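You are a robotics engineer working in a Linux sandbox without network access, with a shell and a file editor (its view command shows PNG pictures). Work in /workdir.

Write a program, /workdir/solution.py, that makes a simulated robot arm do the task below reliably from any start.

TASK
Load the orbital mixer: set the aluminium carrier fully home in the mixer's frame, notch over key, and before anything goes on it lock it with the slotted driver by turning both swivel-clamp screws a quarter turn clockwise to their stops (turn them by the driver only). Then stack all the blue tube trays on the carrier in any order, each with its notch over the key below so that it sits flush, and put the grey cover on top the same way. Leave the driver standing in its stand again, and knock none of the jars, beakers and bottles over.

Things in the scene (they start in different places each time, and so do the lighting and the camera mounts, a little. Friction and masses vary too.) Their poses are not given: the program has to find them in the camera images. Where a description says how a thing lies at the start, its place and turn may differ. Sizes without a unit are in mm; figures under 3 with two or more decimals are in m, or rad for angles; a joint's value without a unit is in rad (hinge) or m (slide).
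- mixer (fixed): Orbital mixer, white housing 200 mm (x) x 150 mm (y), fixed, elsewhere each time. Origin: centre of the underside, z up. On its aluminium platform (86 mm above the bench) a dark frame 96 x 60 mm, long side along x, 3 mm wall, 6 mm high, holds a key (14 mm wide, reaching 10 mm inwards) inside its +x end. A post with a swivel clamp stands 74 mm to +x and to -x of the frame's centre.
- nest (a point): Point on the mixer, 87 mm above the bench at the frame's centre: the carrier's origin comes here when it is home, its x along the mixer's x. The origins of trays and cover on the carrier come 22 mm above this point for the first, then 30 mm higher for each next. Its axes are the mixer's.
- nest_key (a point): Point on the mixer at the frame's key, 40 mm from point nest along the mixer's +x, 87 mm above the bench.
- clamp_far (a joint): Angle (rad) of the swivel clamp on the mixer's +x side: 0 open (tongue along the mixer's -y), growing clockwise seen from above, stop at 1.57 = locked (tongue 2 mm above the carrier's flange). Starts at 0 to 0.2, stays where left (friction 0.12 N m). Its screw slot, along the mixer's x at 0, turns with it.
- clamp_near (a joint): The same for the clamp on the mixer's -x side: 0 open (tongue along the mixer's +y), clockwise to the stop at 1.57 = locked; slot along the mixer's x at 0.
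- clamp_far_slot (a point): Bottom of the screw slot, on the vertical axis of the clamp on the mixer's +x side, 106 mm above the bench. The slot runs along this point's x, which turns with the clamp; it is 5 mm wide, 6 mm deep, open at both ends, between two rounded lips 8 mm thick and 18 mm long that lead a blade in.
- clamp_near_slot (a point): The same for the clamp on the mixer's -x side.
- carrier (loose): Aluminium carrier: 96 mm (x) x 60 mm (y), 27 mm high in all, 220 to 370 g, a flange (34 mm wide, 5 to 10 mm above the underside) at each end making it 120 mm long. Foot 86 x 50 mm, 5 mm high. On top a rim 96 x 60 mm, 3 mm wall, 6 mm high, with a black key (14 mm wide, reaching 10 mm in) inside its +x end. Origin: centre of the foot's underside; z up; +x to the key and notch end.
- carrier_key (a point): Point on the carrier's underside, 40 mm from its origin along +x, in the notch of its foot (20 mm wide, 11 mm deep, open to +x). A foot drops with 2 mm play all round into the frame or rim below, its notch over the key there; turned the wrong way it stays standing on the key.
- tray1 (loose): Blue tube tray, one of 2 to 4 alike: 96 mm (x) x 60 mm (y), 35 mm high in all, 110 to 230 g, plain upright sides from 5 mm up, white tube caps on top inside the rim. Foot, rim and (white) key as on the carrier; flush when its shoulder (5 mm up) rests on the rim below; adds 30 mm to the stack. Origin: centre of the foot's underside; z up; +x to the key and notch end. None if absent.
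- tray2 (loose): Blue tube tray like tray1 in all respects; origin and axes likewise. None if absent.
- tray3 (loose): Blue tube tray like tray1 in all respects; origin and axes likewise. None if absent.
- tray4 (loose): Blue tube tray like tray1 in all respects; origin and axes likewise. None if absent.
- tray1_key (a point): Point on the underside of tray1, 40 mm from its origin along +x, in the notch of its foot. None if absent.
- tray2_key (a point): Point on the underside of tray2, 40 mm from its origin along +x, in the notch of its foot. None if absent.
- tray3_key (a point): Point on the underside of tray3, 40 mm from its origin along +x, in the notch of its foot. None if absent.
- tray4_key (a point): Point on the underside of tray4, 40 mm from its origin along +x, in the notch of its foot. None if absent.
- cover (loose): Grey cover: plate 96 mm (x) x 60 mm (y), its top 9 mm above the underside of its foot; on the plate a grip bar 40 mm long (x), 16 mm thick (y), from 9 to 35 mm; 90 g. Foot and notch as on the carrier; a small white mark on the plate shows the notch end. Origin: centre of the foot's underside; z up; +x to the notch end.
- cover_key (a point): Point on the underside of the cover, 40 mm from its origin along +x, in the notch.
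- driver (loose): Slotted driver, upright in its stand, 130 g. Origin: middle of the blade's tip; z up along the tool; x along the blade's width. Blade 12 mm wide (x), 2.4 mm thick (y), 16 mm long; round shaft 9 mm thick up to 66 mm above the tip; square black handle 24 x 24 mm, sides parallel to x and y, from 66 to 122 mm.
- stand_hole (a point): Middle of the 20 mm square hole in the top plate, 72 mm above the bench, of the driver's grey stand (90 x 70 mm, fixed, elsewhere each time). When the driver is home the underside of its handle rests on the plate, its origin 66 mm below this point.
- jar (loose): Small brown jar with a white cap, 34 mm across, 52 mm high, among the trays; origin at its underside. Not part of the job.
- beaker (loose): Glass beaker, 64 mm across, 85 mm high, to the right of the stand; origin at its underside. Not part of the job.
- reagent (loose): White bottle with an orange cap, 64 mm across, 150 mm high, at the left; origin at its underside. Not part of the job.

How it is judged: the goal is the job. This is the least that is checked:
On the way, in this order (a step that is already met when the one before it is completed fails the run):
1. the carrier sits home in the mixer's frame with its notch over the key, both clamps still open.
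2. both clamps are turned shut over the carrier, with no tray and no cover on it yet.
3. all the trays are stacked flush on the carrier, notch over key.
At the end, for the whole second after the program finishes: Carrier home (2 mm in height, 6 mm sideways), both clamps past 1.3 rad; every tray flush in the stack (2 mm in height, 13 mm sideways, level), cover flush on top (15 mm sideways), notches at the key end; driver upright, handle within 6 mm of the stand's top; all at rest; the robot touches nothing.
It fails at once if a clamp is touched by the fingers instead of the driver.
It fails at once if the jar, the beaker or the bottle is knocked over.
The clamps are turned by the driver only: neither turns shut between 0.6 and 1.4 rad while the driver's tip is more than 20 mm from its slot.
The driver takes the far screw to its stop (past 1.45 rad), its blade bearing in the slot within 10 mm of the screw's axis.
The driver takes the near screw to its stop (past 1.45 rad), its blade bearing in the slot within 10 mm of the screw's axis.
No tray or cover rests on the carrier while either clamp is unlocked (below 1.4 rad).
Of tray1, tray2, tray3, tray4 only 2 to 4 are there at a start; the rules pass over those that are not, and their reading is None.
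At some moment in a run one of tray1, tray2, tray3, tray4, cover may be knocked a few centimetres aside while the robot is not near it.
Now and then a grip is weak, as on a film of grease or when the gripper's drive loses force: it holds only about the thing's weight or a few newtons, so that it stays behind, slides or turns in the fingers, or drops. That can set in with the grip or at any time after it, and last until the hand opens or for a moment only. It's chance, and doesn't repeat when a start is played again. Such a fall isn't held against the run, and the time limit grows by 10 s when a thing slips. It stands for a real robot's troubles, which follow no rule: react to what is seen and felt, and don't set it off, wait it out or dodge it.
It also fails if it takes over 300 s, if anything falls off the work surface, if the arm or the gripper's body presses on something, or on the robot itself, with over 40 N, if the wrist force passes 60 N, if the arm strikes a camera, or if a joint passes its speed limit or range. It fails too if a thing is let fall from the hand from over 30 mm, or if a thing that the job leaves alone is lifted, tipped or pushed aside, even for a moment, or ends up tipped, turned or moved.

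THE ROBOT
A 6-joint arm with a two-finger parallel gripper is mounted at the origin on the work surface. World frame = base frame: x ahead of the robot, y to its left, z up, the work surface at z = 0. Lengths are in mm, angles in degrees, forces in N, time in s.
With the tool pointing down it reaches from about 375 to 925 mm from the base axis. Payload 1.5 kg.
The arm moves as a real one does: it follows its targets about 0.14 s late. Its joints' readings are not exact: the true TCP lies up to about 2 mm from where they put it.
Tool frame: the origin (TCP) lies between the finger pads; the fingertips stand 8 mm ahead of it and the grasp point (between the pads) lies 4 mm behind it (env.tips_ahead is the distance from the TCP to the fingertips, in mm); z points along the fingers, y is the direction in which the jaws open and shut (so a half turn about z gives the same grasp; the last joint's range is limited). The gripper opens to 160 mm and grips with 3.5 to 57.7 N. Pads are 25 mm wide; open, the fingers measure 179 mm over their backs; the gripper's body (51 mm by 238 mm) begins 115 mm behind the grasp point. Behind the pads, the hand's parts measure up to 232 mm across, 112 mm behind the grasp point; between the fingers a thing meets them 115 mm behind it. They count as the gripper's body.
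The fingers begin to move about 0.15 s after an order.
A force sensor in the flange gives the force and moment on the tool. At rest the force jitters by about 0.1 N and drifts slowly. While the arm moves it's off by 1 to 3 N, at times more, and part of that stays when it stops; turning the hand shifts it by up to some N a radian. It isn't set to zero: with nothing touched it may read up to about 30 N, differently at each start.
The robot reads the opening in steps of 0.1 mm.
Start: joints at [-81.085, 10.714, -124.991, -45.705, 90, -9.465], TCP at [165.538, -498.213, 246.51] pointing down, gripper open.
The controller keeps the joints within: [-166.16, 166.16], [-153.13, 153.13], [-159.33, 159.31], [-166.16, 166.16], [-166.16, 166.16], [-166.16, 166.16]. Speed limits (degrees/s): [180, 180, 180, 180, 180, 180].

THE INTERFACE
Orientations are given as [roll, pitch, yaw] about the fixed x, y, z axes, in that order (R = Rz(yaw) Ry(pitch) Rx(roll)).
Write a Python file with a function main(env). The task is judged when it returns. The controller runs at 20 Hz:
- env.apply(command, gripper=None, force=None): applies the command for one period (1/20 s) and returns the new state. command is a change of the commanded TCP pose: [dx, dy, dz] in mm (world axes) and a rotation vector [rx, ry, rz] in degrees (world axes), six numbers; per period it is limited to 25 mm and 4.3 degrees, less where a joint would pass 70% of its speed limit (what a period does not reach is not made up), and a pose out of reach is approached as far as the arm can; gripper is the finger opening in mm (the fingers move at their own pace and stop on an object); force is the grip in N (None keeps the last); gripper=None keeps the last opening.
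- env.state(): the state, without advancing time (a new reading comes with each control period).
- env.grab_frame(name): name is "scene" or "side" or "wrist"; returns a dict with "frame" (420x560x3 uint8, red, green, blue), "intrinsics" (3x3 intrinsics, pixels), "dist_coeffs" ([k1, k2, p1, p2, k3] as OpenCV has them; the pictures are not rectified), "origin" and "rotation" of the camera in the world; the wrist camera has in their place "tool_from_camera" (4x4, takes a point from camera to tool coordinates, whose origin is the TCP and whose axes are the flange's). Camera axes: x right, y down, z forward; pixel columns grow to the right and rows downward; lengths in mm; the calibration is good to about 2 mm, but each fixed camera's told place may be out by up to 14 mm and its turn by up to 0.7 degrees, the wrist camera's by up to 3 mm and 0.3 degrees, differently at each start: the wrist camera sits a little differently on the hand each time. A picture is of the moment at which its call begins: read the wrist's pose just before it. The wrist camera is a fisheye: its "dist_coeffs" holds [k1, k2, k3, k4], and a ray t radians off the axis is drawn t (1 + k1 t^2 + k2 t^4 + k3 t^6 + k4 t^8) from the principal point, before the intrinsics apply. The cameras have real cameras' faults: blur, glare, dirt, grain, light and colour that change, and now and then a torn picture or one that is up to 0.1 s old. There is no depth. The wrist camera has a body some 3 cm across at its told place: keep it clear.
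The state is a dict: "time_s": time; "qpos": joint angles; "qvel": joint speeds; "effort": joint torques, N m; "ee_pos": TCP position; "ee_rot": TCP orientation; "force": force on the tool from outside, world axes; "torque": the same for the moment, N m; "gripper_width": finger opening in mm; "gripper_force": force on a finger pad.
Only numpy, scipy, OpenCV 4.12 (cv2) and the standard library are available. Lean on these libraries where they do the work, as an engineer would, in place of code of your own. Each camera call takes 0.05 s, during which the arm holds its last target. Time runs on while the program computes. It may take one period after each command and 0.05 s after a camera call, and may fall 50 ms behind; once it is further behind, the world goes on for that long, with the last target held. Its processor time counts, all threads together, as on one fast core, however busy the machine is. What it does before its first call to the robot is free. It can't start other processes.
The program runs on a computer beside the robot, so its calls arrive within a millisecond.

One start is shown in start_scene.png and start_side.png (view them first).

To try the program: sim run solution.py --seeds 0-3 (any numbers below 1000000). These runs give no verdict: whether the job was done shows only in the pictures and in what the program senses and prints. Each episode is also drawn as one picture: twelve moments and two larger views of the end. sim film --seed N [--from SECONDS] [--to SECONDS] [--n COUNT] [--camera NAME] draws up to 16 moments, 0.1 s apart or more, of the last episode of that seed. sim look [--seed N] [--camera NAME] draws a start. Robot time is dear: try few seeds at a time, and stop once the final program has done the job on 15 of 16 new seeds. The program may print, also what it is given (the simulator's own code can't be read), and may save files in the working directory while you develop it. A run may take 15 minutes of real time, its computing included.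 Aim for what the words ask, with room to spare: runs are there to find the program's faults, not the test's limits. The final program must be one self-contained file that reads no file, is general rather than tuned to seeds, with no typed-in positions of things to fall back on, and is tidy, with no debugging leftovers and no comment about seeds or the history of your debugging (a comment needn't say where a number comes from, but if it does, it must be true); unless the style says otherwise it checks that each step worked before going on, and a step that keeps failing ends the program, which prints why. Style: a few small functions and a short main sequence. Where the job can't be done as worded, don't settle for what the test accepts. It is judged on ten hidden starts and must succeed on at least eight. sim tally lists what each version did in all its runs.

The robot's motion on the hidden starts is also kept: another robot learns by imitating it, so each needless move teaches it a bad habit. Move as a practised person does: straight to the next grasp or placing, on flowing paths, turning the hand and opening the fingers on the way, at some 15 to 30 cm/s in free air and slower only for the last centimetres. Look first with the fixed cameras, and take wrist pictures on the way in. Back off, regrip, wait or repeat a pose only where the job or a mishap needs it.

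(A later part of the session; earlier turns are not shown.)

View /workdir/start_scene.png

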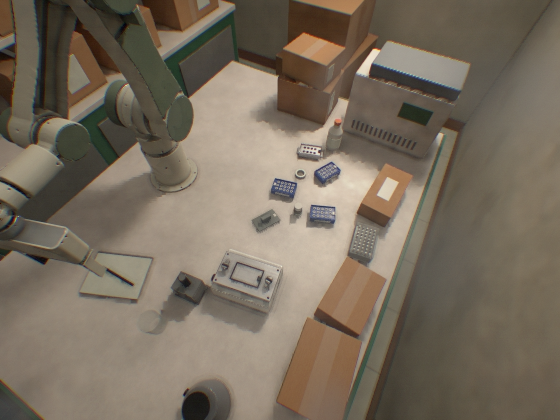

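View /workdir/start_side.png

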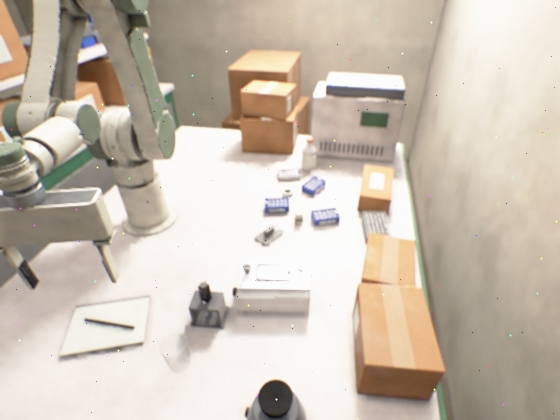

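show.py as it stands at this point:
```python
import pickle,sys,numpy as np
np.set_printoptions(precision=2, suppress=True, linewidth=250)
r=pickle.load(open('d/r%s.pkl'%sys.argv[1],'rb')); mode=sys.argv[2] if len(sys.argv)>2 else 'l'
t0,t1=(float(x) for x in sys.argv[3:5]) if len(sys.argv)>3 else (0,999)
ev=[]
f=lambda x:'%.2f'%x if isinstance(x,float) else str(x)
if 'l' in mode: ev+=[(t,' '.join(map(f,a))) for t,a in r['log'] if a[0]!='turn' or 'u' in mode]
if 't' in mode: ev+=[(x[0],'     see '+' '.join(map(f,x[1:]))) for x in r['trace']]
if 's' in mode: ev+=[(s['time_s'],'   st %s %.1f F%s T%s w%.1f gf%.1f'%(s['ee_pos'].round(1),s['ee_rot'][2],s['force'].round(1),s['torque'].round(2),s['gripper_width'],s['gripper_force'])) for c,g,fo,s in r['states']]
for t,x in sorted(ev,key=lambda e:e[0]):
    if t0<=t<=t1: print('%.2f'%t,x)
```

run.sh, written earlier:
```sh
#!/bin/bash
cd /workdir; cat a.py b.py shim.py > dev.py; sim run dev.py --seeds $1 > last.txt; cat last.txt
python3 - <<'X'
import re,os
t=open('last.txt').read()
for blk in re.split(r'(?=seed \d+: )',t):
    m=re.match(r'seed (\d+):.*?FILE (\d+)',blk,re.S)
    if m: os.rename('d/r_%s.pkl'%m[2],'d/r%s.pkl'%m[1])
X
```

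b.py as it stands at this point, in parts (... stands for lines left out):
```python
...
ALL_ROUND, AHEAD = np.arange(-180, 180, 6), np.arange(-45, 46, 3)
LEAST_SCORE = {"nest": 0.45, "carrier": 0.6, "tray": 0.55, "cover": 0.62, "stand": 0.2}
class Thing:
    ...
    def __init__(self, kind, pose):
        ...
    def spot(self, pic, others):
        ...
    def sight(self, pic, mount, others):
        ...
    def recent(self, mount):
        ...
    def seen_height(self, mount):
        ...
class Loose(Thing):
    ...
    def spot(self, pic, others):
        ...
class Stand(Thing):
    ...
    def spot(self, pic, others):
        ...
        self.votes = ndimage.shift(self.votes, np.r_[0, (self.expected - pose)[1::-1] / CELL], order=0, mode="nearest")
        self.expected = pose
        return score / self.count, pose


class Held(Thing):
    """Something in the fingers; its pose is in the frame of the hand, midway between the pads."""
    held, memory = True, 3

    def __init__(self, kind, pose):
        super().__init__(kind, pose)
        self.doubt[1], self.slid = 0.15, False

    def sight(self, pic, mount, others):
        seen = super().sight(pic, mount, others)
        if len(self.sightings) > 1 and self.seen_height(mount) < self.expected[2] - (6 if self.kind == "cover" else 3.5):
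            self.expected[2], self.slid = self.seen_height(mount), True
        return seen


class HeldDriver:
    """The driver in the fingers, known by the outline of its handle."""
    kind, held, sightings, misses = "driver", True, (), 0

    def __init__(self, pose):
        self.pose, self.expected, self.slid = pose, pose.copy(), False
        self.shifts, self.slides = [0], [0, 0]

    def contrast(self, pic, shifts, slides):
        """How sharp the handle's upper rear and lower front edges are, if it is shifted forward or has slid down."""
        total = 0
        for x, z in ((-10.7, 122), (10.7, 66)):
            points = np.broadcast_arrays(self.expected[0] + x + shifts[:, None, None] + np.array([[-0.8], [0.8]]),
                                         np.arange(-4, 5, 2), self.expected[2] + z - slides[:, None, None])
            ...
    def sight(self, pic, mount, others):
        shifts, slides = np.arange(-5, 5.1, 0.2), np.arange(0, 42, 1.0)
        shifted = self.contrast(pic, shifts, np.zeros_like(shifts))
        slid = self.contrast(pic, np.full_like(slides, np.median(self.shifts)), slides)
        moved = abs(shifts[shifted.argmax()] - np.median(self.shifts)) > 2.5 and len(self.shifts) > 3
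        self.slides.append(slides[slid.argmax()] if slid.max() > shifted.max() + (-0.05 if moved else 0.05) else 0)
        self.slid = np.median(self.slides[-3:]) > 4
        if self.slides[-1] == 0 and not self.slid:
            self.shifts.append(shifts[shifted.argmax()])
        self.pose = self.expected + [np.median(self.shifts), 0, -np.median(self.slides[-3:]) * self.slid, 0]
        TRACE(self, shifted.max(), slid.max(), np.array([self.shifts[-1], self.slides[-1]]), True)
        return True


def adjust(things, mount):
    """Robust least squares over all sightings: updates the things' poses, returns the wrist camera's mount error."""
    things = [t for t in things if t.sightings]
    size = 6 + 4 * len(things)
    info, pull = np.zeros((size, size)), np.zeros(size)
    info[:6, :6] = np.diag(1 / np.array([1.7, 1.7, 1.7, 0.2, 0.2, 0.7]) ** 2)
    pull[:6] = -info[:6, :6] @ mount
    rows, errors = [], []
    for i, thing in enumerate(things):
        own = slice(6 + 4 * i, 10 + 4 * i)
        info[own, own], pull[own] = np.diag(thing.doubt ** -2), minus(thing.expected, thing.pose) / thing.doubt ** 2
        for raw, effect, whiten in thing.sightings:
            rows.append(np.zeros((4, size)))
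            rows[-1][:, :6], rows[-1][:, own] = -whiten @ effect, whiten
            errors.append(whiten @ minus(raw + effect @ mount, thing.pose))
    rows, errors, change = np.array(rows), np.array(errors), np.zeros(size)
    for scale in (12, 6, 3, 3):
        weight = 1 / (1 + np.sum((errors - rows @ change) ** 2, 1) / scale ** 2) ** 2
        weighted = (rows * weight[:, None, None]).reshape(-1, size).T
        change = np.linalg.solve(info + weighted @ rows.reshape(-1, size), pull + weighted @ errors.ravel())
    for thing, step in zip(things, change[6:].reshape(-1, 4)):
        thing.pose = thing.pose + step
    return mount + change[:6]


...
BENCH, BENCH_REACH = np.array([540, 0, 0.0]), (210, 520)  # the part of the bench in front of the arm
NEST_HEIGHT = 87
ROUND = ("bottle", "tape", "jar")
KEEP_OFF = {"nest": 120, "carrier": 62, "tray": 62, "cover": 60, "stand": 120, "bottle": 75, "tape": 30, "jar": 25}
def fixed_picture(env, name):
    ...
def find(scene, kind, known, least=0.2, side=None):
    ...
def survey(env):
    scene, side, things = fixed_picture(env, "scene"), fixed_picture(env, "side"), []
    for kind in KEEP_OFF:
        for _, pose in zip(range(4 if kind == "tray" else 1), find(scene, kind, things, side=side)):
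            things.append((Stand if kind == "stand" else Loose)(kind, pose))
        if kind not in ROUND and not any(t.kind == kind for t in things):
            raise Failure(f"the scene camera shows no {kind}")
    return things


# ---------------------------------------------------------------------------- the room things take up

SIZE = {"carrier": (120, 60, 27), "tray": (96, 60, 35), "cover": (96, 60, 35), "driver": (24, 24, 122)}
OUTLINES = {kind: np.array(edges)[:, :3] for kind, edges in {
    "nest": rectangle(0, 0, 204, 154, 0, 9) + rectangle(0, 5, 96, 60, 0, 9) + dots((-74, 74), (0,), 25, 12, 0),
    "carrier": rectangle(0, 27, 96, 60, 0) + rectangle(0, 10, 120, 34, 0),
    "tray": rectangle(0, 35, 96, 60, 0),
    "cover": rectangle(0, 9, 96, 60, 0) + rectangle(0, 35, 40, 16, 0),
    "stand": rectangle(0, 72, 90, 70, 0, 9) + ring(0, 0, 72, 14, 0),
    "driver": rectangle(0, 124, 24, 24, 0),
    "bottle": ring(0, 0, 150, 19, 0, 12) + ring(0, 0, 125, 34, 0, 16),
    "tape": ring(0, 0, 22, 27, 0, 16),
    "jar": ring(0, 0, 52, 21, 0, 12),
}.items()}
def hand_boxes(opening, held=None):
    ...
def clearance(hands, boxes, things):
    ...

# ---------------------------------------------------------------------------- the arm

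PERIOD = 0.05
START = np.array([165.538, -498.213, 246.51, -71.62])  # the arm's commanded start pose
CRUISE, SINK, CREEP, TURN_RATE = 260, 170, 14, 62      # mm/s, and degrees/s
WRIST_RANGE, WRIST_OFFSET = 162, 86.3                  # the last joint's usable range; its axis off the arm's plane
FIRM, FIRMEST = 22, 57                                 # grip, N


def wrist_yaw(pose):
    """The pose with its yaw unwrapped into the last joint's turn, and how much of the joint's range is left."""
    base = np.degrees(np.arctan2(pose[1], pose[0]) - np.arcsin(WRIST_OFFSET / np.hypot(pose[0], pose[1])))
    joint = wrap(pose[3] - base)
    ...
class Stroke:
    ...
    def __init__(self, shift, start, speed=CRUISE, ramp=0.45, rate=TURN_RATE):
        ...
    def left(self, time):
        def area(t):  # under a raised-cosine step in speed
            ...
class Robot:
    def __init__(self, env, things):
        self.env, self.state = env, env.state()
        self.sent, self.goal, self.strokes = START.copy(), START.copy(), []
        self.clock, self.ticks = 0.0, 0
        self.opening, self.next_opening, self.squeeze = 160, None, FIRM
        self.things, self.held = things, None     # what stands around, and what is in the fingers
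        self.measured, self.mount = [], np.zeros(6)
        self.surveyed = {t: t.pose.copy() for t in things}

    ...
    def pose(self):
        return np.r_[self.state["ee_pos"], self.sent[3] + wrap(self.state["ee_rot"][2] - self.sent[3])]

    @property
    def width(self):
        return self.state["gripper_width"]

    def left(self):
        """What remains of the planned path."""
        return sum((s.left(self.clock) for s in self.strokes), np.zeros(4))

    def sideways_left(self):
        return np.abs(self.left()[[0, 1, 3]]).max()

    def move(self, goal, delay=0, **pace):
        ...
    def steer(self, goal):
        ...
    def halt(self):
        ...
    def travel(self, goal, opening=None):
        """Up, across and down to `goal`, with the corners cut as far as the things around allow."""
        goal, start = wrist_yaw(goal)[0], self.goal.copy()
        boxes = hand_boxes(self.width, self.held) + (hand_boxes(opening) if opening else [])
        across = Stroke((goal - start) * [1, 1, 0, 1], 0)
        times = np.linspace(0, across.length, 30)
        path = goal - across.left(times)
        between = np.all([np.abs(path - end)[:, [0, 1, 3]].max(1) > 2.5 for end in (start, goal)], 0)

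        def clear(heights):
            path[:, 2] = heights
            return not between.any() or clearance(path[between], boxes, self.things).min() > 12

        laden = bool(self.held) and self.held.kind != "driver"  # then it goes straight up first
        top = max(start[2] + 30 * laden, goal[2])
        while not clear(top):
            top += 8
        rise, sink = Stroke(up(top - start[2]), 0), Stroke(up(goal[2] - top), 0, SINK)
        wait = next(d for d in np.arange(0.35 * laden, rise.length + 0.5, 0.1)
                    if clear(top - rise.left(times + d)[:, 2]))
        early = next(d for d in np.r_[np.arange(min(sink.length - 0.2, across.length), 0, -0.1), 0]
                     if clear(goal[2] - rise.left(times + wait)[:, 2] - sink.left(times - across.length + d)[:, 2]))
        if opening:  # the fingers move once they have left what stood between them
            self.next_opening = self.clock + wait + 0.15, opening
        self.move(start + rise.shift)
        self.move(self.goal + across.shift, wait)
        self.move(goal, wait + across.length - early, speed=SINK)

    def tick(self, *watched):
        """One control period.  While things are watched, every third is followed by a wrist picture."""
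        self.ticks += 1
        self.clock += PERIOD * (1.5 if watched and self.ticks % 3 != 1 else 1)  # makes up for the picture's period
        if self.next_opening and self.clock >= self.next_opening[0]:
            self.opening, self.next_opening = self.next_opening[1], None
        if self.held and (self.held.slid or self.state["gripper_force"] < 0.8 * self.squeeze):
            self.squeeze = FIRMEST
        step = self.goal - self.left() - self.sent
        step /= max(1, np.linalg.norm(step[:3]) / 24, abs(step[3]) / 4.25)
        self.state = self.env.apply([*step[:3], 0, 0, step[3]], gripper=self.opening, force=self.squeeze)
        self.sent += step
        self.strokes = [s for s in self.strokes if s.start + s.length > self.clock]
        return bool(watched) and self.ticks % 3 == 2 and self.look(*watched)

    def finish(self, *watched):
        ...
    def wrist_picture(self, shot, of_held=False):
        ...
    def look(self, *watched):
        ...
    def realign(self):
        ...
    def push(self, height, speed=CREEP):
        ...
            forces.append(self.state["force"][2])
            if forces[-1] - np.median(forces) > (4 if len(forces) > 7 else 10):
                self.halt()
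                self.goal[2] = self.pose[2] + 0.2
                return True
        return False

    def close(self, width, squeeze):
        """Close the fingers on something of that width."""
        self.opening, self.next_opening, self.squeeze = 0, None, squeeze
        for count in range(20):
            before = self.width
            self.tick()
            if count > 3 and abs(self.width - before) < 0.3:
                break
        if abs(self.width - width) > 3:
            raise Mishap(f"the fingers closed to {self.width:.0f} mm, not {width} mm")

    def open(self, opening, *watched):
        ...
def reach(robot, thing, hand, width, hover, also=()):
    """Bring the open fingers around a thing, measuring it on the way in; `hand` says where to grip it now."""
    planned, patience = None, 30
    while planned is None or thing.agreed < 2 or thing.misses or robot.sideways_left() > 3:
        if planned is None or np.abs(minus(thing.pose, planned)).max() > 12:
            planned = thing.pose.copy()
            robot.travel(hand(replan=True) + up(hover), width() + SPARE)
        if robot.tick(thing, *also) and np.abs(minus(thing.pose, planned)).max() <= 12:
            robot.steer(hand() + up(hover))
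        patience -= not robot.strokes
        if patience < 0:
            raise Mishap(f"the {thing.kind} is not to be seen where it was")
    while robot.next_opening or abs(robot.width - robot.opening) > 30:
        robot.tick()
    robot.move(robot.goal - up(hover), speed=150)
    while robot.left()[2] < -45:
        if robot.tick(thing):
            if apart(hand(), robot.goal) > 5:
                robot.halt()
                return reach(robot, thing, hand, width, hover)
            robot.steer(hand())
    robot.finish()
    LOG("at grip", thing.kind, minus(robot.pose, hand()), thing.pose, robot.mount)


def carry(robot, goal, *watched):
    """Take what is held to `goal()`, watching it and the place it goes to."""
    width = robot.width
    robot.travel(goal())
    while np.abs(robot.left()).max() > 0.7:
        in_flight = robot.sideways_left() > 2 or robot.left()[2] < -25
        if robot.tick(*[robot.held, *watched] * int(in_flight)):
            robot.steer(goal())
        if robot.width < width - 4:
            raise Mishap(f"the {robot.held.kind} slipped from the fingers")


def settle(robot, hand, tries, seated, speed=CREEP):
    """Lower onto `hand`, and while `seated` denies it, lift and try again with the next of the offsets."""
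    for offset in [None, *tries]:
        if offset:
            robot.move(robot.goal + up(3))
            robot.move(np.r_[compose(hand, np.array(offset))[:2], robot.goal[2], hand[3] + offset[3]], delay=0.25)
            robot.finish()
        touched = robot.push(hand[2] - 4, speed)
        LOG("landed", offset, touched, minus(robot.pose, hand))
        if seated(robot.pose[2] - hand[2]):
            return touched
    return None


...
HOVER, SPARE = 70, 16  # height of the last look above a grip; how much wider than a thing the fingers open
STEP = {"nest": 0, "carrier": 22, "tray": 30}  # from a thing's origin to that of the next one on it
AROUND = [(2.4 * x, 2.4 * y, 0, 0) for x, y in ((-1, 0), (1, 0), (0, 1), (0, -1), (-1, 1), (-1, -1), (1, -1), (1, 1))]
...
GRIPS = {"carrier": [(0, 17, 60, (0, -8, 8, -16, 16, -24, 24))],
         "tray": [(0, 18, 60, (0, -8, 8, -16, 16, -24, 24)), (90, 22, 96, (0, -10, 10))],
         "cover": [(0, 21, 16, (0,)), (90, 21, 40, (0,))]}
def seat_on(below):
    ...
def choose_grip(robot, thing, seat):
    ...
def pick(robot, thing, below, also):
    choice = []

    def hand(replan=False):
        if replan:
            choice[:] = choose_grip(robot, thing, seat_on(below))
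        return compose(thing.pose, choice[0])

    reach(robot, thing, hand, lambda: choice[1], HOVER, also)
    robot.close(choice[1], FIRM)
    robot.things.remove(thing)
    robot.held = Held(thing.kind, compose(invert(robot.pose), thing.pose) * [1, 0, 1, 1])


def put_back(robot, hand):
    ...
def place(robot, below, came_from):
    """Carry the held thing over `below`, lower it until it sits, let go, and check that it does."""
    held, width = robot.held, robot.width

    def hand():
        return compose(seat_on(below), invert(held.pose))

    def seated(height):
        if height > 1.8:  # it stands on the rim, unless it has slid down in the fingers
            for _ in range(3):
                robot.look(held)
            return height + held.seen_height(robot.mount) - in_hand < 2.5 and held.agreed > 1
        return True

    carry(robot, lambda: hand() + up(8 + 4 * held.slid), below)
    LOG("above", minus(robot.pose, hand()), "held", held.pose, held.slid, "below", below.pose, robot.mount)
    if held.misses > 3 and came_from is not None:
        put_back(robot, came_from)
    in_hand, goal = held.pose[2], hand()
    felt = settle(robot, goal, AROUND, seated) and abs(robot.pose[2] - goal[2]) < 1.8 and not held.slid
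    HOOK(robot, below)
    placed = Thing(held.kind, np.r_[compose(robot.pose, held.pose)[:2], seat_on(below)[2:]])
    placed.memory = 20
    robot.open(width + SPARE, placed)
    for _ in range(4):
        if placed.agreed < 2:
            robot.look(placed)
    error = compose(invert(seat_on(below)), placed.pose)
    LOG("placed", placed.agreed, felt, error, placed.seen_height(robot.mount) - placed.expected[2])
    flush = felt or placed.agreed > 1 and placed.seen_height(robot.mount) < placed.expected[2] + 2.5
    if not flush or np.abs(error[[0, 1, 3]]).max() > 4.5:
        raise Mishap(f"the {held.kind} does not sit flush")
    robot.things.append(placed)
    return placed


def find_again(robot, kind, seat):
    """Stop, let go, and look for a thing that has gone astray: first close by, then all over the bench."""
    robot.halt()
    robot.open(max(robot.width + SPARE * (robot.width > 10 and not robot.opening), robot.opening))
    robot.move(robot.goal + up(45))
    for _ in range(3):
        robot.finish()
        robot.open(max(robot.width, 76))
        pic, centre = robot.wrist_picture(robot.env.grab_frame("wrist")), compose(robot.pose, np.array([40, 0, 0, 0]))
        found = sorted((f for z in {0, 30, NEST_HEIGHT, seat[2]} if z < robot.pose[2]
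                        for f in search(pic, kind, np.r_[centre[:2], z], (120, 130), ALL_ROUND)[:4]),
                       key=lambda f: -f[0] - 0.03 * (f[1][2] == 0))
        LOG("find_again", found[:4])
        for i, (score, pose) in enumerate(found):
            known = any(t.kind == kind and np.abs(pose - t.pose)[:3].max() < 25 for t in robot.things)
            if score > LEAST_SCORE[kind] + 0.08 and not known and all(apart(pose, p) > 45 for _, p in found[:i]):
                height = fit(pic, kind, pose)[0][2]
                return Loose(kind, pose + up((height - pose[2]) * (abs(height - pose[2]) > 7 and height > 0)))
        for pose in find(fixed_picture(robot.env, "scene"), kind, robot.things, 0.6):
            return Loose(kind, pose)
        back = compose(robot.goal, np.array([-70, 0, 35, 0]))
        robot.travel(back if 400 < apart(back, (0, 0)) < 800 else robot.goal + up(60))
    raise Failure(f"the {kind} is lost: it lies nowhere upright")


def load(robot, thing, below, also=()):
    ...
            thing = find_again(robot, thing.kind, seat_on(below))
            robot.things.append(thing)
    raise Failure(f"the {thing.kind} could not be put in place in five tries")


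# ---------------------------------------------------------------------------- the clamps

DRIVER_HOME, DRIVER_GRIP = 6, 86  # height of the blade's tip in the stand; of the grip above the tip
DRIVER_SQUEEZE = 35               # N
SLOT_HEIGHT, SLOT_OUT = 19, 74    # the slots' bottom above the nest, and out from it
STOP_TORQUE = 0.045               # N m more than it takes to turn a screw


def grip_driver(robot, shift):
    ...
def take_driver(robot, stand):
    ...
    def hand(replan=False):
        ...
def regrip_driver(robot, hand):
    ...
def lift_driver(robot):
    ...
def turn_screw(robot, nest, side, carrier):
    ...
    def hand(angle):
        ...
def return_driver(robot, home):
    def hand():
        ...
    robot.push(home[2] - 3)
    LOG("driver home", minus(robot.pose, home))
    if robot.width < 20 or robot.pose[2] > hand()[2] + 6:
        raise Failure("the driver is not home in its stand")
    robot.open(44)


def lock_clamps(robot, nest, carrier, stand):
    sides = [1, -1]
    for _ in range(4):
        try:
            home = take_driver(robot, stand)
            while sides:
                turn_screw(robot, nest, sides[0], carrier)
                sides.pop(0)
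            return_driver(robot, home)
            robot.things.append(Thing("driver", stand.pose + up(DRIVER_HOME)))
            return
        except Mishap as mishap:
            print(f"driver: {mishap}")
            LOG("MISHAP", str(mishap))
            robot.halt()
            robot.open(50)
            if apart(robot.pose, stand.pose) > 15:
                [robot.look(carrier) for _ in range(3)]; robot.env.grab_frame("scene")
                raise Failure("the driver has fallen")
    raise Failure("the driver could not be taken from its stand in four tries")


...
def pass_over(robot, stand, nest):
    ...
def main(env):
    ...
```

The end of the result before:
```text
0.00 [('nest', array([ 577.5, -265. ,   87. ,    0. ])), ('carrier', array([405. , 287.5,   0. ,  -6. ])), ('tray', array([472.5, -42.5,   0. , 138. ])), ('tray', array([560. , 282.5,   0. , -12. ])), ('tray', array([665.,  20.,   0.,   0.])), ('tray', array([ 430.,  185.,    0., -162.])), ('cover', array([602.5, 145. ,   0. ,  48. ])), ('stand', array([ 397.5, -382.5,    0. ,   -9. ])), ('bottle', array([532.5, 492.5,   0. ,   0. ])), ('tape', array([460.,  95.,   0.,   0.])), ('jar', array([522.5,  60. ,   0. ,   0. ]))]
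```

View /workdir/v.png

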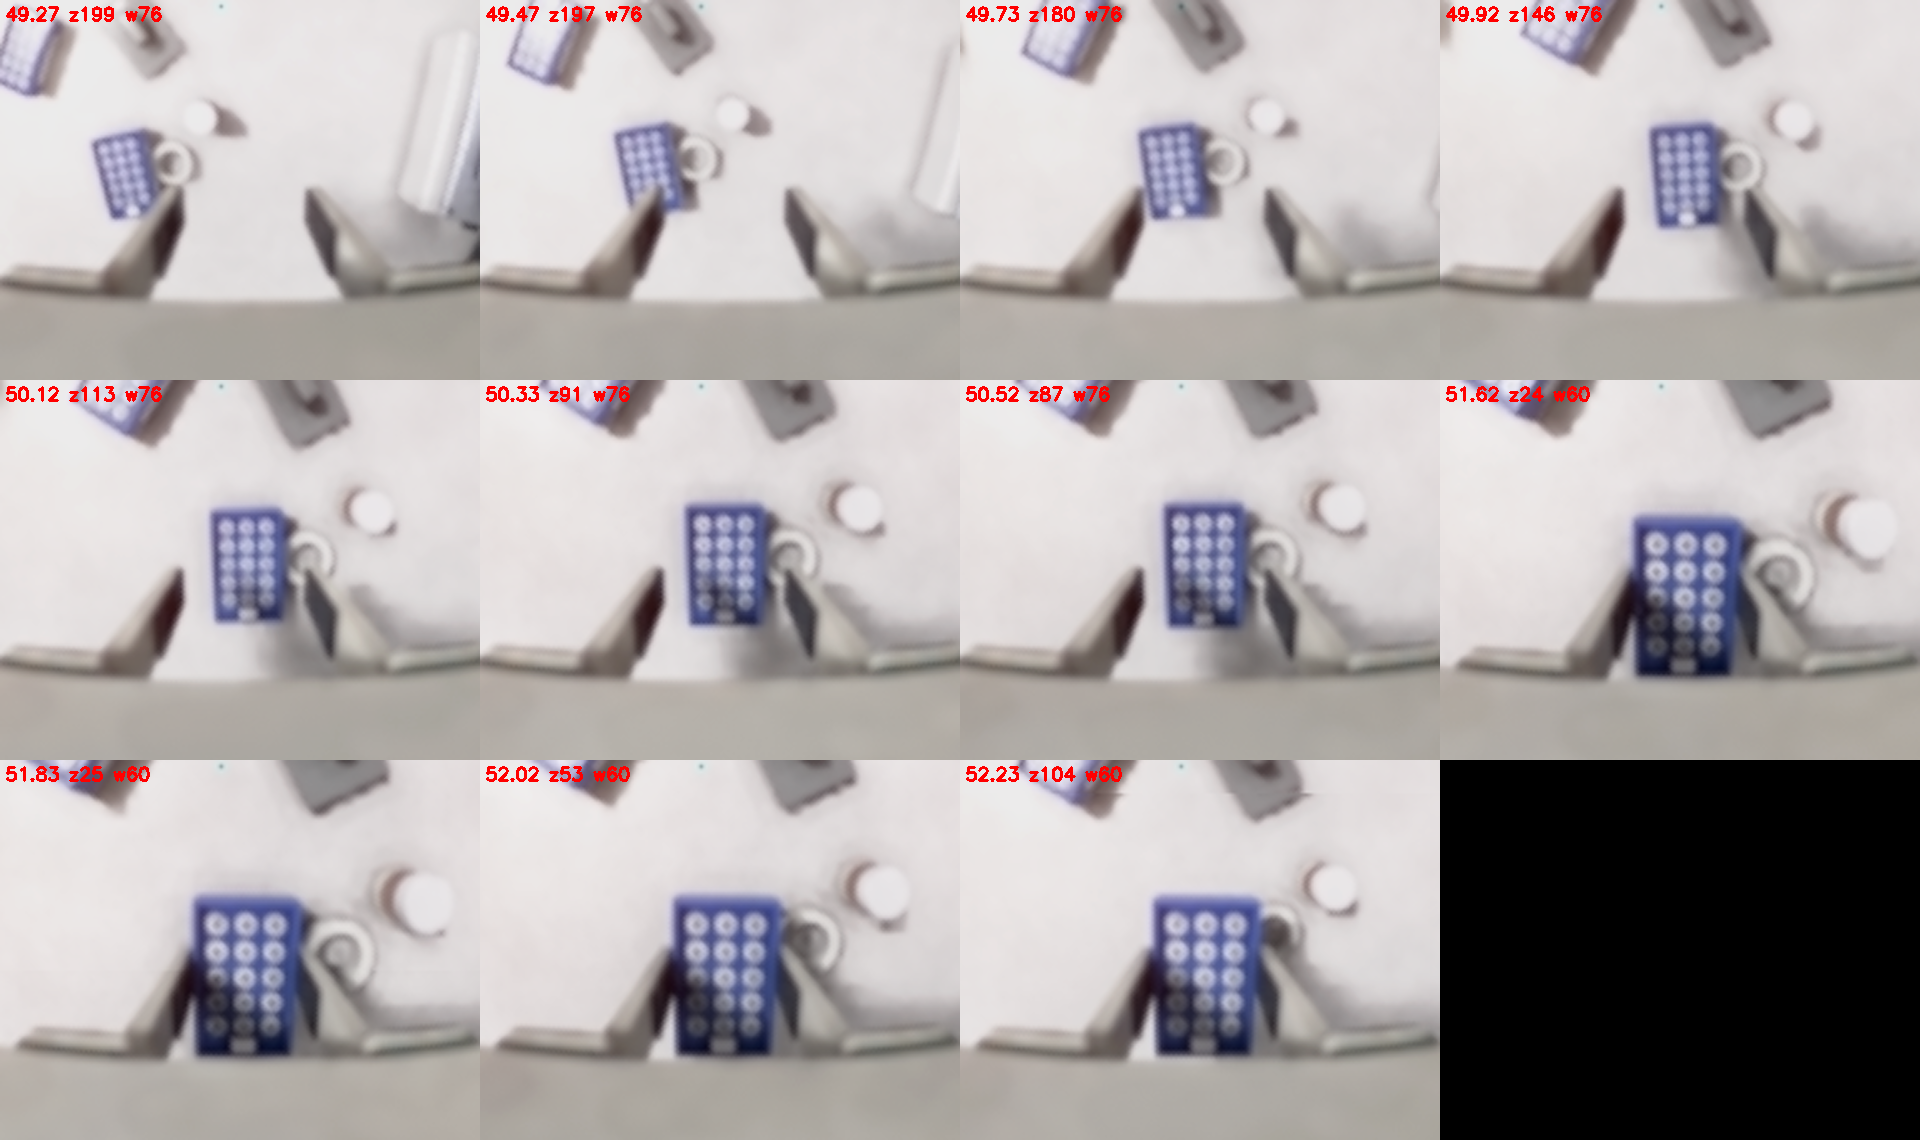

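```bash
cd /workdir && cp b.py b_old.py && python3 - <<'X'
s=open('b.py').read()
def rep(a,b,n=1):
    global s
    assert s.count(a)==n,(a,s.count(a))
    s=s.replace(a,b)
def between(a,b,new):
    global s
    i=s.index(a); j=s.index(b,i); s=s[:i]+new+s[j:]
rep('''    held, memory = True, 3

    def __init__(self, kind, pose):
        super().__init__(kind, pose)
        self.doubt[1], self.slid = 0.15, False
''','''    held, memory, squeeze = True, 3, 22

    def __init__(self, kind, pose, width):
        super().__init__(kind, pose)
        self.doubt[1], self.width, self.slid = 0.15, width, False
        self.as_gripped = self.pose.copy()

    def regripped(self):
        return Held(self.kind, self.as_gripped, self.width)
''')
rep('''    kind, held, sightings, misses = "driver", True, (), 0

    def __init__(self, pose):
        self.pose, self.expected, self.slid = pose, pose.copy(), False
        self.shifts, self.slides = [0], [0, 0]
''','''    kind, held, sightings, width, squeeze, height = "driver", True, (), 24, 35, 86  # height: of the grip above the tip

    def __init__(self, shift, height=height):
        self.pose = self.expected = np.array([shift, 0, -height, 0.0])
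        self.shifts, self.slides, self.slid = [0], [0, 0], False

    def regripped(self):
        return HeldDriver(self.pose[0])
''')
between("        self.slid = np.median(self.slides","        TRACE(self, shifted",'''        slide = np.median(self.slides[-3:]) * (np.median(self.slides[-3:]) > 4)
        self.slid |= slide > 0
        if self.slides[-1] == 0 and not self.slid:
            self.shifts.append(shifts[shifted.argmax()])
        self.pose = self.expected + [np.median(self.shifts), 0, -slide, 0]
''')
rep("np.array([1.7, 1.7, 1.7, 0.2","np.array([2.2, 2.2, 1.7, 0.2")
rep('''    "tape": ring(0, 0, 22, 27, 0, 16),
    "jar": ring(0, 0, 52, 21, 0, 12),''','''    "tape": ring(0, 0, 22, 29, 0, 20) + ring(0, 0, 22, 19, 0, 12) + ring(0, 0, 22, 8, 0, 6),
    "jar": ring(0, 0, 52, 21, 0, 12) + ring(0, 0, 52, 8, 0, 6),''')
rep('''FIRM, FIRMEST = 22, 57                                 # grip, N''','''GENTLE, FIRMEST = 7, 57                                # grip, N''')
rep("160, None, FIRM\n","160, None, GENTLE\n")
rep('''    def left(self):
        """What remains''','''    @property
    def weak(self):
        return self.state["gripper_force"] < 0.85 * self.squeeze

    def left(self):
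        """What remains''')
rep('''        laden = bool(self.held) and self.held.kind != "driver"  # then it goes straight up first
        top = max(start[2] + 30 * laden, goal[2])''','''        top = max(start[2], goal[2])''')
rep("np.arange(0.35 * laden, rise","np.arange(0, rise")
rep('''        if self.held and (self.held.slid or self.state["gripper_force"] < 0.8 * self.squeeze):
            self.squeeze = FIRMEST''','''        if self.held and (self.held.slid or self.weak):
            self.held.slid, self.squeeze = True, FIRMEST''')
between("    def close(self, width","    def open(",'''    def grip(self, held):
        """Close the fingers on a thing."""
        self.opening, self.next_opening, self.squeeze = 0, None, held.squeeze
        for count in range(20):
            before = self.width
            self.tick()
            if count > 3 and abs(self.width - before) < 0.3:
                break
        if abs(self.width - held.width) > 2:
            raise Mishap(f"the fingers closed to {self.width:.0f} mm, not {held.width} mm")
        self.held = held

''')
rep('''            robot.steer(hand())
    robot.finish()
''','''            robot.steer(hand())
    force = robot.state["force"][2]
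    while robot.strokes:
        robot.tick()
        if robot.state["force"][2] > force + 12:  # a fingertip has met something: stay above it
            robot.halt()
            robot.steer(robot.pose + up(4))
            robot.finish()
''')
between("def carry(","def settle(",'''def regrip(robot, hand):
    """Lower what is held until it stands, and take a fresh grip with the hand at `hand`."""
    held = robot.held
    print(f"{held.kind}: the grip is weak")
    LOG("REGRIP")
    robot.halt()
    robot.push(hand[2], 25)
    robot.open(held.width + 10)
    robot.move(hand, speed=80)
    robot.finish()
    robot.grip(held.regripped())


def lift(robot):
    """Draw what is held straight up from where it stands, and grip it anew if the grip gives."""
    rest = robot.goal.copy()
    for _ in range(3):
        robot.move(rest + up(24), speed=60)
        while robot.left()[2] > (2 if robot.held.kind == "driver" else 10) and not robot.held.slid:
            robot.tick(robot.held)
        if not robot.held.slid:
            return
        regrip(robot, rest)
    raise Failure(f"the {robot.held.kind} keeps sliding out of the fingers")


def carry(robot, hand, above, *watched):
    """Take what is held to `above` mm over `hand()`, watching it and the place it goes to."""
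    def goal():
        return hand() + up(above + 14 * robot.held.slid)

    robot.travel(goal())
    while np.abs(robot.left()).max() > 0.7:
        in_flight = robot.sideways_left() > 2 or robot.left()[2] < -25 or robot.held.slid
        robot.tick(*[robot.held, *watched] * int(in_flight))
        if np.abs(minus(goal(), robot.goal)).max() > (1 if robot.held.slid else 0.05):
            robot.steer(goal())
        if robot.width < robot.held.width - 4:
            raise Mishap(f"the {robot.held.kind} slipped from the fingers")


''')
between("    robot.close(choice[1], FIRM)","def find_again",'''    robot.grip(Held(thing.kind, compose(invert(robot.pose), thing.pose) * [1, 0, 1, 1], choice[1]))
    robot.things.remove(thing)
    lift(robot)
    robot.held.slid = thing.pose[2] > 15  # off the bench, only the camera has told its height


def put_back(robot, hand):
    """Set a thing that hangs askew in the fingers down where it came from."""
    carry(robot, lambda: hand, 5)
    robot.held, robot.squeeze = None, GENTLE
    for _ in range(20):
        if not robot.push(hand[2] - 24, 25) or robot.pose[2] < hand[2] - 18:
            break
    raise Mishap("it had turned in the fingers")


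def place(robot, below, came_from):
    """Carry the held thing over `below`, lower it until it sits, let go, and check that it does."""
    held = robot.held

    def hand():
        return compose(seat_on(below), invert(held.pose))

    carry(robot, hand, 8, below)
    LOG("above", minus(robot.pose, hand()), "held", held.pose, held.slid, "below", below.pose, robot.mount)
    if held.misses > 3 and came_from is not None:
        put_back(robot, came_from)
    goal = hand()
    felt = settle(robot, goal, AROUND, lambda height: height < 1.8 or held.slid)
    felt = felt and not held.slid and robot.pose[2] > goal[2] - 1.8
    HOOK(robot, below)
    placed = Thing(held.kind, np.r_[compose(robot.pose, held.pose)[:2], seat_on(below)[2:]])
    placed.memory = 20
    robot.open(held.width + SPARE, placed)
    for _ in range(5):
        if placed.agreed < (2 if felt else 3):
            robot.look(placed)
    error = compose(invert(seat_on(below)), placed.pose)
    LOG("placed", placed.agreed, felt, error, placed.seen_height(robot.mount) - placed.expected[2])
    flush = felt or placed.agreed > 1 and placed.seen_height(robot.mount) < placed.expected[2] + 2.5
    if not flush or np.abs(error[[0, 1, 3]]).max() > 4.5:
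        raise Mishap(f"the {held.kind} does not sit flush")
    robot.things.append(placed)
    return placed


''')
rep('''                return Loose(kind, pose + up((height - pose[2]) * (abs(height - pose[2]) > 7 and height > 0)))''',
'''                return Loose(kind, np.r_[pose[:2], height * (height > 15), pose[3]])''')
between("DRIVER_HOME, DRIVER_GRIP","def lock_clamps",'''DRIVER_HOME = 6                 # height of the blade's tip in the stand
SLOT_HEIGHT, SLOT_OUT = 19, 74  # the slots' bottom above the nest, and out from it
STOP_TORQUE = 0.045             # N m more than it takes to turn a screw
GIVE = 0.15                     # mm per period that the hand yields to each N m that tilts the driver


def take_driver(robot, stand, twist):
    """Grip the driver in its stand.  The pads close gently and slide down the handle, which squares it to them."""
    def hand(replan=False):
        return stand.pose + [0, 0, DRIVER_HOME + HeldDriver.height + 20, twist]

    driver = Thing("driver", stand.pose + up(DRIVER_HOME))
    robot.things.append(driver)
    try:
        reach(robot, stand, hand, lambda: 34, 38)
    finally:
        robot.things.remove(driver)
    robot.opening, robot.squeeze = 0, GENTLE
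    robot.move(robot.goal - up(20), delay=0.1, speed=50, ramp=0.25)
    robot.finish()
    robot.grip(HeldDriver(compose(invert(robot.pose), stand.pose)[0]))
    LOG("driver", robot.width, robot.held.pose)


def enter_slot(robot, hand, angle, carrier):
    """Set the blade into a slot that is thought to lie at `angle`, and have the driver firmly in hand there."""
    lift(robot)
    carry(robot, lambda: hand(angle), 10, carrier)
    LOG("over slot", robot.held.pose, robot.mount)
    unloaded = robot.state["torque"]
    others = [(0, 0, 0, angle - a) for a in (36, 66, 90, 6) if abs(a - angle) > 12]
    if settle(robot, hand(angle), others, lambda height: height < 2 or robot.held.slid) is None:
        raise Failure("the blade does not go into the slot")
    height = robot.pose[2] - NEST_HEIGHT - SLOT_HEIGHT
    if robot.weak or height > HeldDriver.height + 12:
        regrip(robot, robot.goal + up(HeldDriver.height - height))
    elif robot.held.slid:
        robot.held = HeldDriver(robot.held.pose[0], height)
    return unloaded


def turn_screw(robot, nest, side, carrier):
    """Turn the screw on the nest's +x or -x side clockwise until its stop is felt."""
    def hand(angle):
        slot = compose(nest.pose, np.array([SLOT_OUT * side, 0, 0, -angle]))
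        return compose(np.r_[slot[:2], NEST_HEIGHT + SLOT_HEIGHT, slot[3]], invert(robot.held.pose))

    def turned():
        return wrap(nest.pose[3] - robot.pose[3])

    angle = 6  # midway between the angles at which a clamp starts
    for _ in range(3):
        unloaded = enter_slot(robot, hand, angle, carrier)
        # The blade's play and the give of the grip add some 25 degrees to the screw's quarter turn.
        robot.move(robot.goal + hand(108) - hand(turned()) + up(0.5), ramp=0.3, rate=70)
        robot.move(robot.goal + hand(130) - hand(108), delay=robot.strokes[-1].length - 0.3, rate=20, ramp=0.3)
        torques, stopped = [], False
        while robot.strokes and not stopped:
            robot.tick()
            tilt = robot.state["torque"] - unloaded
            robot.goal[:2] += np.clip(GIVE * np.array([-tilt[1], tilt[0]]), -0.3, 0.3)
            if turned() > 103:
                torques.append(tilt[2])
                stopped = len(torques) > 9 and np.median(torques[-3:]) > np.median(torques[:7]) + STOP_TORQUE
            LOG("turn", minus(robot.pose, hand(0)), robot.state["force"], tilt, robot.width)
        angle, off_axis = turned(), apart(robot.pose, hand(turned()))
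        LOG("stop", stopped, angle, off_axis, tilt, np.array(torques), robot.width)
        stopped &= off_axis < 9 and robot.width < 26
        robot.halt()
        robot.move(np.r_[robot.goal[:3], robot.pose[3] + 18])  # takes the load off the blade
        while robot.left()[3] > 3:
            robot.tick()
        carrier.sightings = []  # the clamp's tongue may have nudged it
        if stopped:
            return
        print(f"clamp: no clean stop after {angle:.0f} degrees")
        angle = np.clip(angle - 25, 6, 90)
    raise Failure("a clamp does not turn to its stop")


def return_driver(robot, home):
    """Put the driver back; `home` is the hand's pose at which it was taken."""
    def hand():
        return home - up(HeldDriver.height + robot.held.pose[2])

    lift(robot)
    carry(robot, hand, 72)  # the tip is just above the hole
    along = [(x, 0, 0, 0) for x in (-6, 6, -12, 12)]
    if settle(robot, hand() + up(64), along, lambda height: height < -1, speed=35) is None:
        raise Failure("the driver does not go into its stand")
    robot.move(hand() + up(5 + 14 * robot.held.slid), speed=120)
    while robot.left()[2] < -0.7 and not robot.weak:
        robot.tick()
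    robot.halt()
    robot.push(home[2] - 3)
    LOG("driver home", minus(robot.pose, home))
    if robot.pose[2] > hand()[2] + 6 + 14 * robot.held.slid:
        raise Failure("the driver is not home in its stand")
    robot.open(44)


''')
rep('''    for _ in range(4):
        try:
            home = take_driver(robot, stand)
''','''    for twist in (0, 20, -20, 0):
        try:
            take_driver(robot, stand, twist)
            home = robot.goal.copy()
''')
open('b.py','w').write(s)
X
./run.sh 24-27 2>&1 | grep -v drawn;  for s in 24 25 26 27; do echo == $s; python3 show.py $s l 1 999| grep -v '^[0-9.]* grip'| cut -c1-230; done
```

```text
seed 24: ran (80.28 s, 2.17 s of it while the program computed)
  peaks (forces smoothed over 0.04 s; joint_speed as a share of its limit): {'wrist_N': 28.52, 'joint_speed': 0.53}
  printed:
    driver: the grip is weak
    done: carrier locked, 4 trays and the cover stacked
    END 78.925 FILE 1799224031622210118
seed 25: ran (24.9 s, 2.0 s of it while the program computed)
  peaks (forces smoothed over 0.04 s; joint_speed as a share of its limit): {'wrist_N': 28.81, 'joint_speed': 0.33}
  printed:
    stopped: the blade does not go into the slot
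    END 23.6 FILE 1799223962562140844
seed 26: ran (25.01 s, 2.01 s of it while the program computed)
  peaks (forces smoothed over 0.04 s; joint_speed as a share of its limit): {'wrist_N': 29.45, 'joint_speed': 0.33}
  printed:
    stopped: the blade does not go into the slot
    END 23.7083 FILE 1799223963408244544
seed 27: ran (27.18 s, 1.93 s of it while the program computed)
  peaks (forces smoothed over 0.04 s; joint_speed as a share of its limit): {'wrist_N': 23.88, 'joint_speed': 0.36}
  printed:
    stopped: the blade does not go into the slot
    END 25.8833 FILE 1799223964769068463
4 run
== 24
7.38 at grip carrier [-0.64  1.27  0.23  0.15] [409.99 290.55   0.05  -8.64] [-0.45  0.72 -1.93 -0.12  0.04  0.52]
11.22 above [-0.67  1.11 14.66  0.05] held [ -0.79   0.   -17.16  -0.88] False below [ 579.54 -267.61   86.83    0.37] [-0.88  1.25 -1.59 -0.12  0.04  0.56]
11.97 landed None True [ 0.3  -0.05  0.33  0.02]
12.28 placed 2 True [ 0.92 -0.55  0.04  0.04] 0.40
14.38 at grip stand [-0.02  1.22  0.35  0.07] [ 397.62 -386.13   -0.     -9.49] [-1.05  1.25 -1.48 -0.12  0.04  0.56]
15.38 driver 23.79 [ -4.3   0.  -86.    0. ]
16.02 REGRIP
20.52 over slot [ -0.7   0.  -86.    0. ] [-0.67  1.34 -1.39 -0.14 -0.07  0.66]
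21.52 landed None True [ 0.77 -0.43 -0.32  0.  ]
23.82 stop True 118.99 4.21 [-0.07  0.52  0.13] [0.06 0.05 0.05 0.05 0.05 0.05 0.05 0.05 0.05 0.06 0.08 0.1  0.13] 23.79
27.18 over slot [ -0.9   0.  -86.    0. ] [-3.09  1.11 -1.31 -0.23 -0.09  0.69]
28.18 landed None True [ 0.84 -0.59 -0.39 -0.  ]
30.48 stop True 119.08 1.60 [0.2  0.04 0.12] [0.05 0.05 0.06 0.06 0.04 0.05 0.05 0.05 0.04 0.07 0.08 0.1  0.12] 23.79
34.38 landed None False [ 0.05  0.   -3.94  0.  ]
35.77 driver home [ 0.08 -0.2  -0.03 -0.01]
40.08 at grip tray [0.52 0.14 1.08 0.07] [470.71 -43.98   0.09 138.56] [-2.76  1.32 -1.14 -0.13 -0.07  0.63]
43.77 above [-2.33  1.63 13.36  0.19] held [  0.17   0.19 -19.02   0.12] False below [ 577.87 -267.92   86.99    2.15] [-3.13  1.65 -1.01 -0.12 -0.05  0.65]
44.62 landed None True [ 0.84 -0.57 -0.2   0.01]
44.92 placed 2 True [ 1.46 -1.06  0.06  0.1 ] 0.47
47.73 at grip tray [-0.52  0.05  0.47 -0.01] [666.83  17.49   0.1   -2.13] [-3.41  1.56 -0.8  -0.15 -0.02  0.67]
50.27 above [ 0.93  0.22 17.38  0.04] held [ -0.31   0.1  -18.43  -0.41] False below [ 579.25 -268.98  109.04    2.3 ] [-3.43  1.65 -0.75 -0.14 -0.01  0.66]
51.02 landed None True [ 0.23 -0.04  0.29  0.03]
51.33 placed 2 True [ 0.78 -0.5   0.05  0.11] 0.48
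56.23 at grip tray [-0.74  0.25  0.03  0.04] [ 441.84  133.3     0.07 -158.57] [-3.12  1.67 -0.66 -0.13 -0.    0.65]
60.42 above [-1.81  1.32 12.78 -0.17] held [  0.36  -0.1  -21.88 -89.82] False below [ 580.32 -269.39  138.97    2.44] [-3.19  1.46 -0.56 -0.21 -0.01  0.71]
61.23 landed None True [ 0.73 -0.53  0.46 -0.02]
61.52 placed 2 True [ 1.26 -1.09  0.02  0.04] 0.11
65.78 at grip tray [-0.91 -0.09  0.12  0.02] [563.69 283.64  -0.   -13.75] [-3.2   1.46 -0.55 -0.21 -0.01  0.71]
69.33 above [ 0.2   0.81 15.46  0.05] held [ -0.27   0.09 -18.1   -0.07] False below [ 581.68 -270.76  169.04    2.52] [-3.6   1.51 -0.53 -0.21  0.01  0.71]
70.08 landed None True [0.16 0.06 0.16 0.02]
70.38 placed 2 True [ 0.7  -0.54  0.03  0.23] 0.89
74.03 at grip cover [-0.56 -0.18  0.25 -0.  ] [604.85 148.2    0.03  49.16] [-3.64  1.49 -0.5  -0.21  0.02  0.71]
77.03 above [ 0.12  0.97 15.84  0.13] held [ -0.86  -0.05 -21.21  -0.16] False below [ 582.34 -271.23  198.99    2.79] [-3.68  1.4  -0.49 -0.24  0.02  0.71]
77.88 landed None True [ 0.85 -0.48  0.03  0.  ]
78.17 placed 2 True [ 2.42 -1.15 -0.03  0.33] -9.05
== 25
7.60 at grip carrier [-0.81  0.19  0.61  0.08] [393.27 416.1    0.03  -3.34] [ 0.45  1.21 -0.11 -0.08  0.04  0.59]
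11.65 above [-0.31  1.27 13.83  0.16] held [  0.37   0.   -17.59   0.11] False below [ 483.83 -237.37   86.97   -3.75] [ 0.93  1.45 -0.07 -0.12  0.08  0.66]
12.40 landed None True [ 0.1  -0.05  0.14  0.01]
12.70 placed 2 True [ 0.92 -0.55 -0.01 -0.23] -0.16
14.80 at grip stand [-0.08  1.31  0.26  0.06] [ 364.9  -417.07   -0.01    6.05] [ 0.71  1.44 -0.06 -0.12  0.07  0.66]
15.80 driver 23.79 [ -2.57   0.   -86.     0.  ]
18.35 over slot [ -0.07   0.   -86.     0.  ] [ 0.6   1.37  0.14 -0.16 -0.04  0.69]
18.95 landed None True [ 1.1  -0.88  5.82 -0.  ]
20.50 landed (0, 0, 0, -30) True [ -0.39  -2.06   8.52 -30.01]
22.05 landed (0, 0, 0, -60) True [  1.61  -0.12  11.47 -59.95]
23.60 landed (0, 0, 0, -84) True [  0.36  -0.29  11.57 -84.  ]
== 26
7.61 at grip carrier [-0.75  1.03  0.43  0.12] [414.87 317.3    0.03 -36.21] [ 2.41 -1.14 -0.18 -0.03  0.13  0.25]
11.31 above [-1.3   1.59 15.27 -0.03] held [ -0.39   0.01 -17.41   0.04] False below [ 605.95 -231.72   86.96    6.2 ] [ 1.66  0.07  0.1  -0.06  0.16  0.39]
12.16 landed None True [ 1.32 -0.49  0.18  0.02]
12.46 placed 2 True [ 1.49 -1.    0.02  0.03] 0.15
14.66 at grip stand [-0.15  0.99 -0.18  0.07] [ 422.43 -361.95   -0.     -7.55] [ 1.66  0.06  0.15 -0.06  0.16  0.39]
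15.66 driver 23.79 [ -4.33   0.   -86.     0.  ]
18.31 over slot [  0.07   0.   -86.     0.  ] [ 1.98 -0.01  0.07 -0.1   0.2   0.43]
18.91 landed None True [ 0.91 -0.6   5.73 -0.  ]
20.51 landed (0, 0, 0, -30) True [ -0.4   -2.54   8.05 -30.03]
22.06 landed (0, 0, 0, -60) True [  1.6    0.27  11.4  -59.94]
23.71 landed (0, 0, 0, -84) True [  1.22  -0.49  11.41 -83.99]
== 27
7.73 at grip carrier [-0.63  0.09  0.63  0.04] [473.98 397.89  -0.02 -26.14] [ 0.2  -0.97 -1.5   0.12  0.03  0.67]
11.68 above [-0.88  1.22 12.68  0.06] held [ 23.86  -0.01 -17.71   0.17] False below [ 576.7  -222.71   87.05   -5.06] [ 0.11 -1.65 -1.56  0.14  0.03  0.69]
12.18 landed None True [ 1.25 -0.53  5.08  0.01]
13.48 landed (-2.4, 0.0, 0, 0) True [-0.94 -0.2   3.73  0.04]
14.78 landed (2.4, 0.0, 0, 0) True [ 3.75 -0.81  1.65  0.01]
15.08 placed 2 True [ 3.5  -0.73  0.04 -0.76] 0.41
17.08 at grip stand [-0.57  1.09 -0.09  0.03] [ 465.67 -399.43   -0.01   -6.94] [ 0.07 -1.66 -1.47  0.14  0.04  0.69]
18.08 driver 23.79 [ -4.03   0.   -86.     0.  ]
20.63 over slot [  0.07   0.   -86.     0.  ] [ 0.   -1.6  -1.52  0.15  0.05  0.7 ]
21.13 landed None True [ 0.78 -0.71  7.   -0.02]
22.73 landed (0, 0, 0, -30) True [  1.51  -0.63   9.59 -29.98]
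24.33 landed (0, 0, 0, -60) True [  1.33  -0.94  12.09 -60.01]
25.88 landed (0, 0, 0, -84) True [  0.78  -0.13  12.77 -83.98]
```

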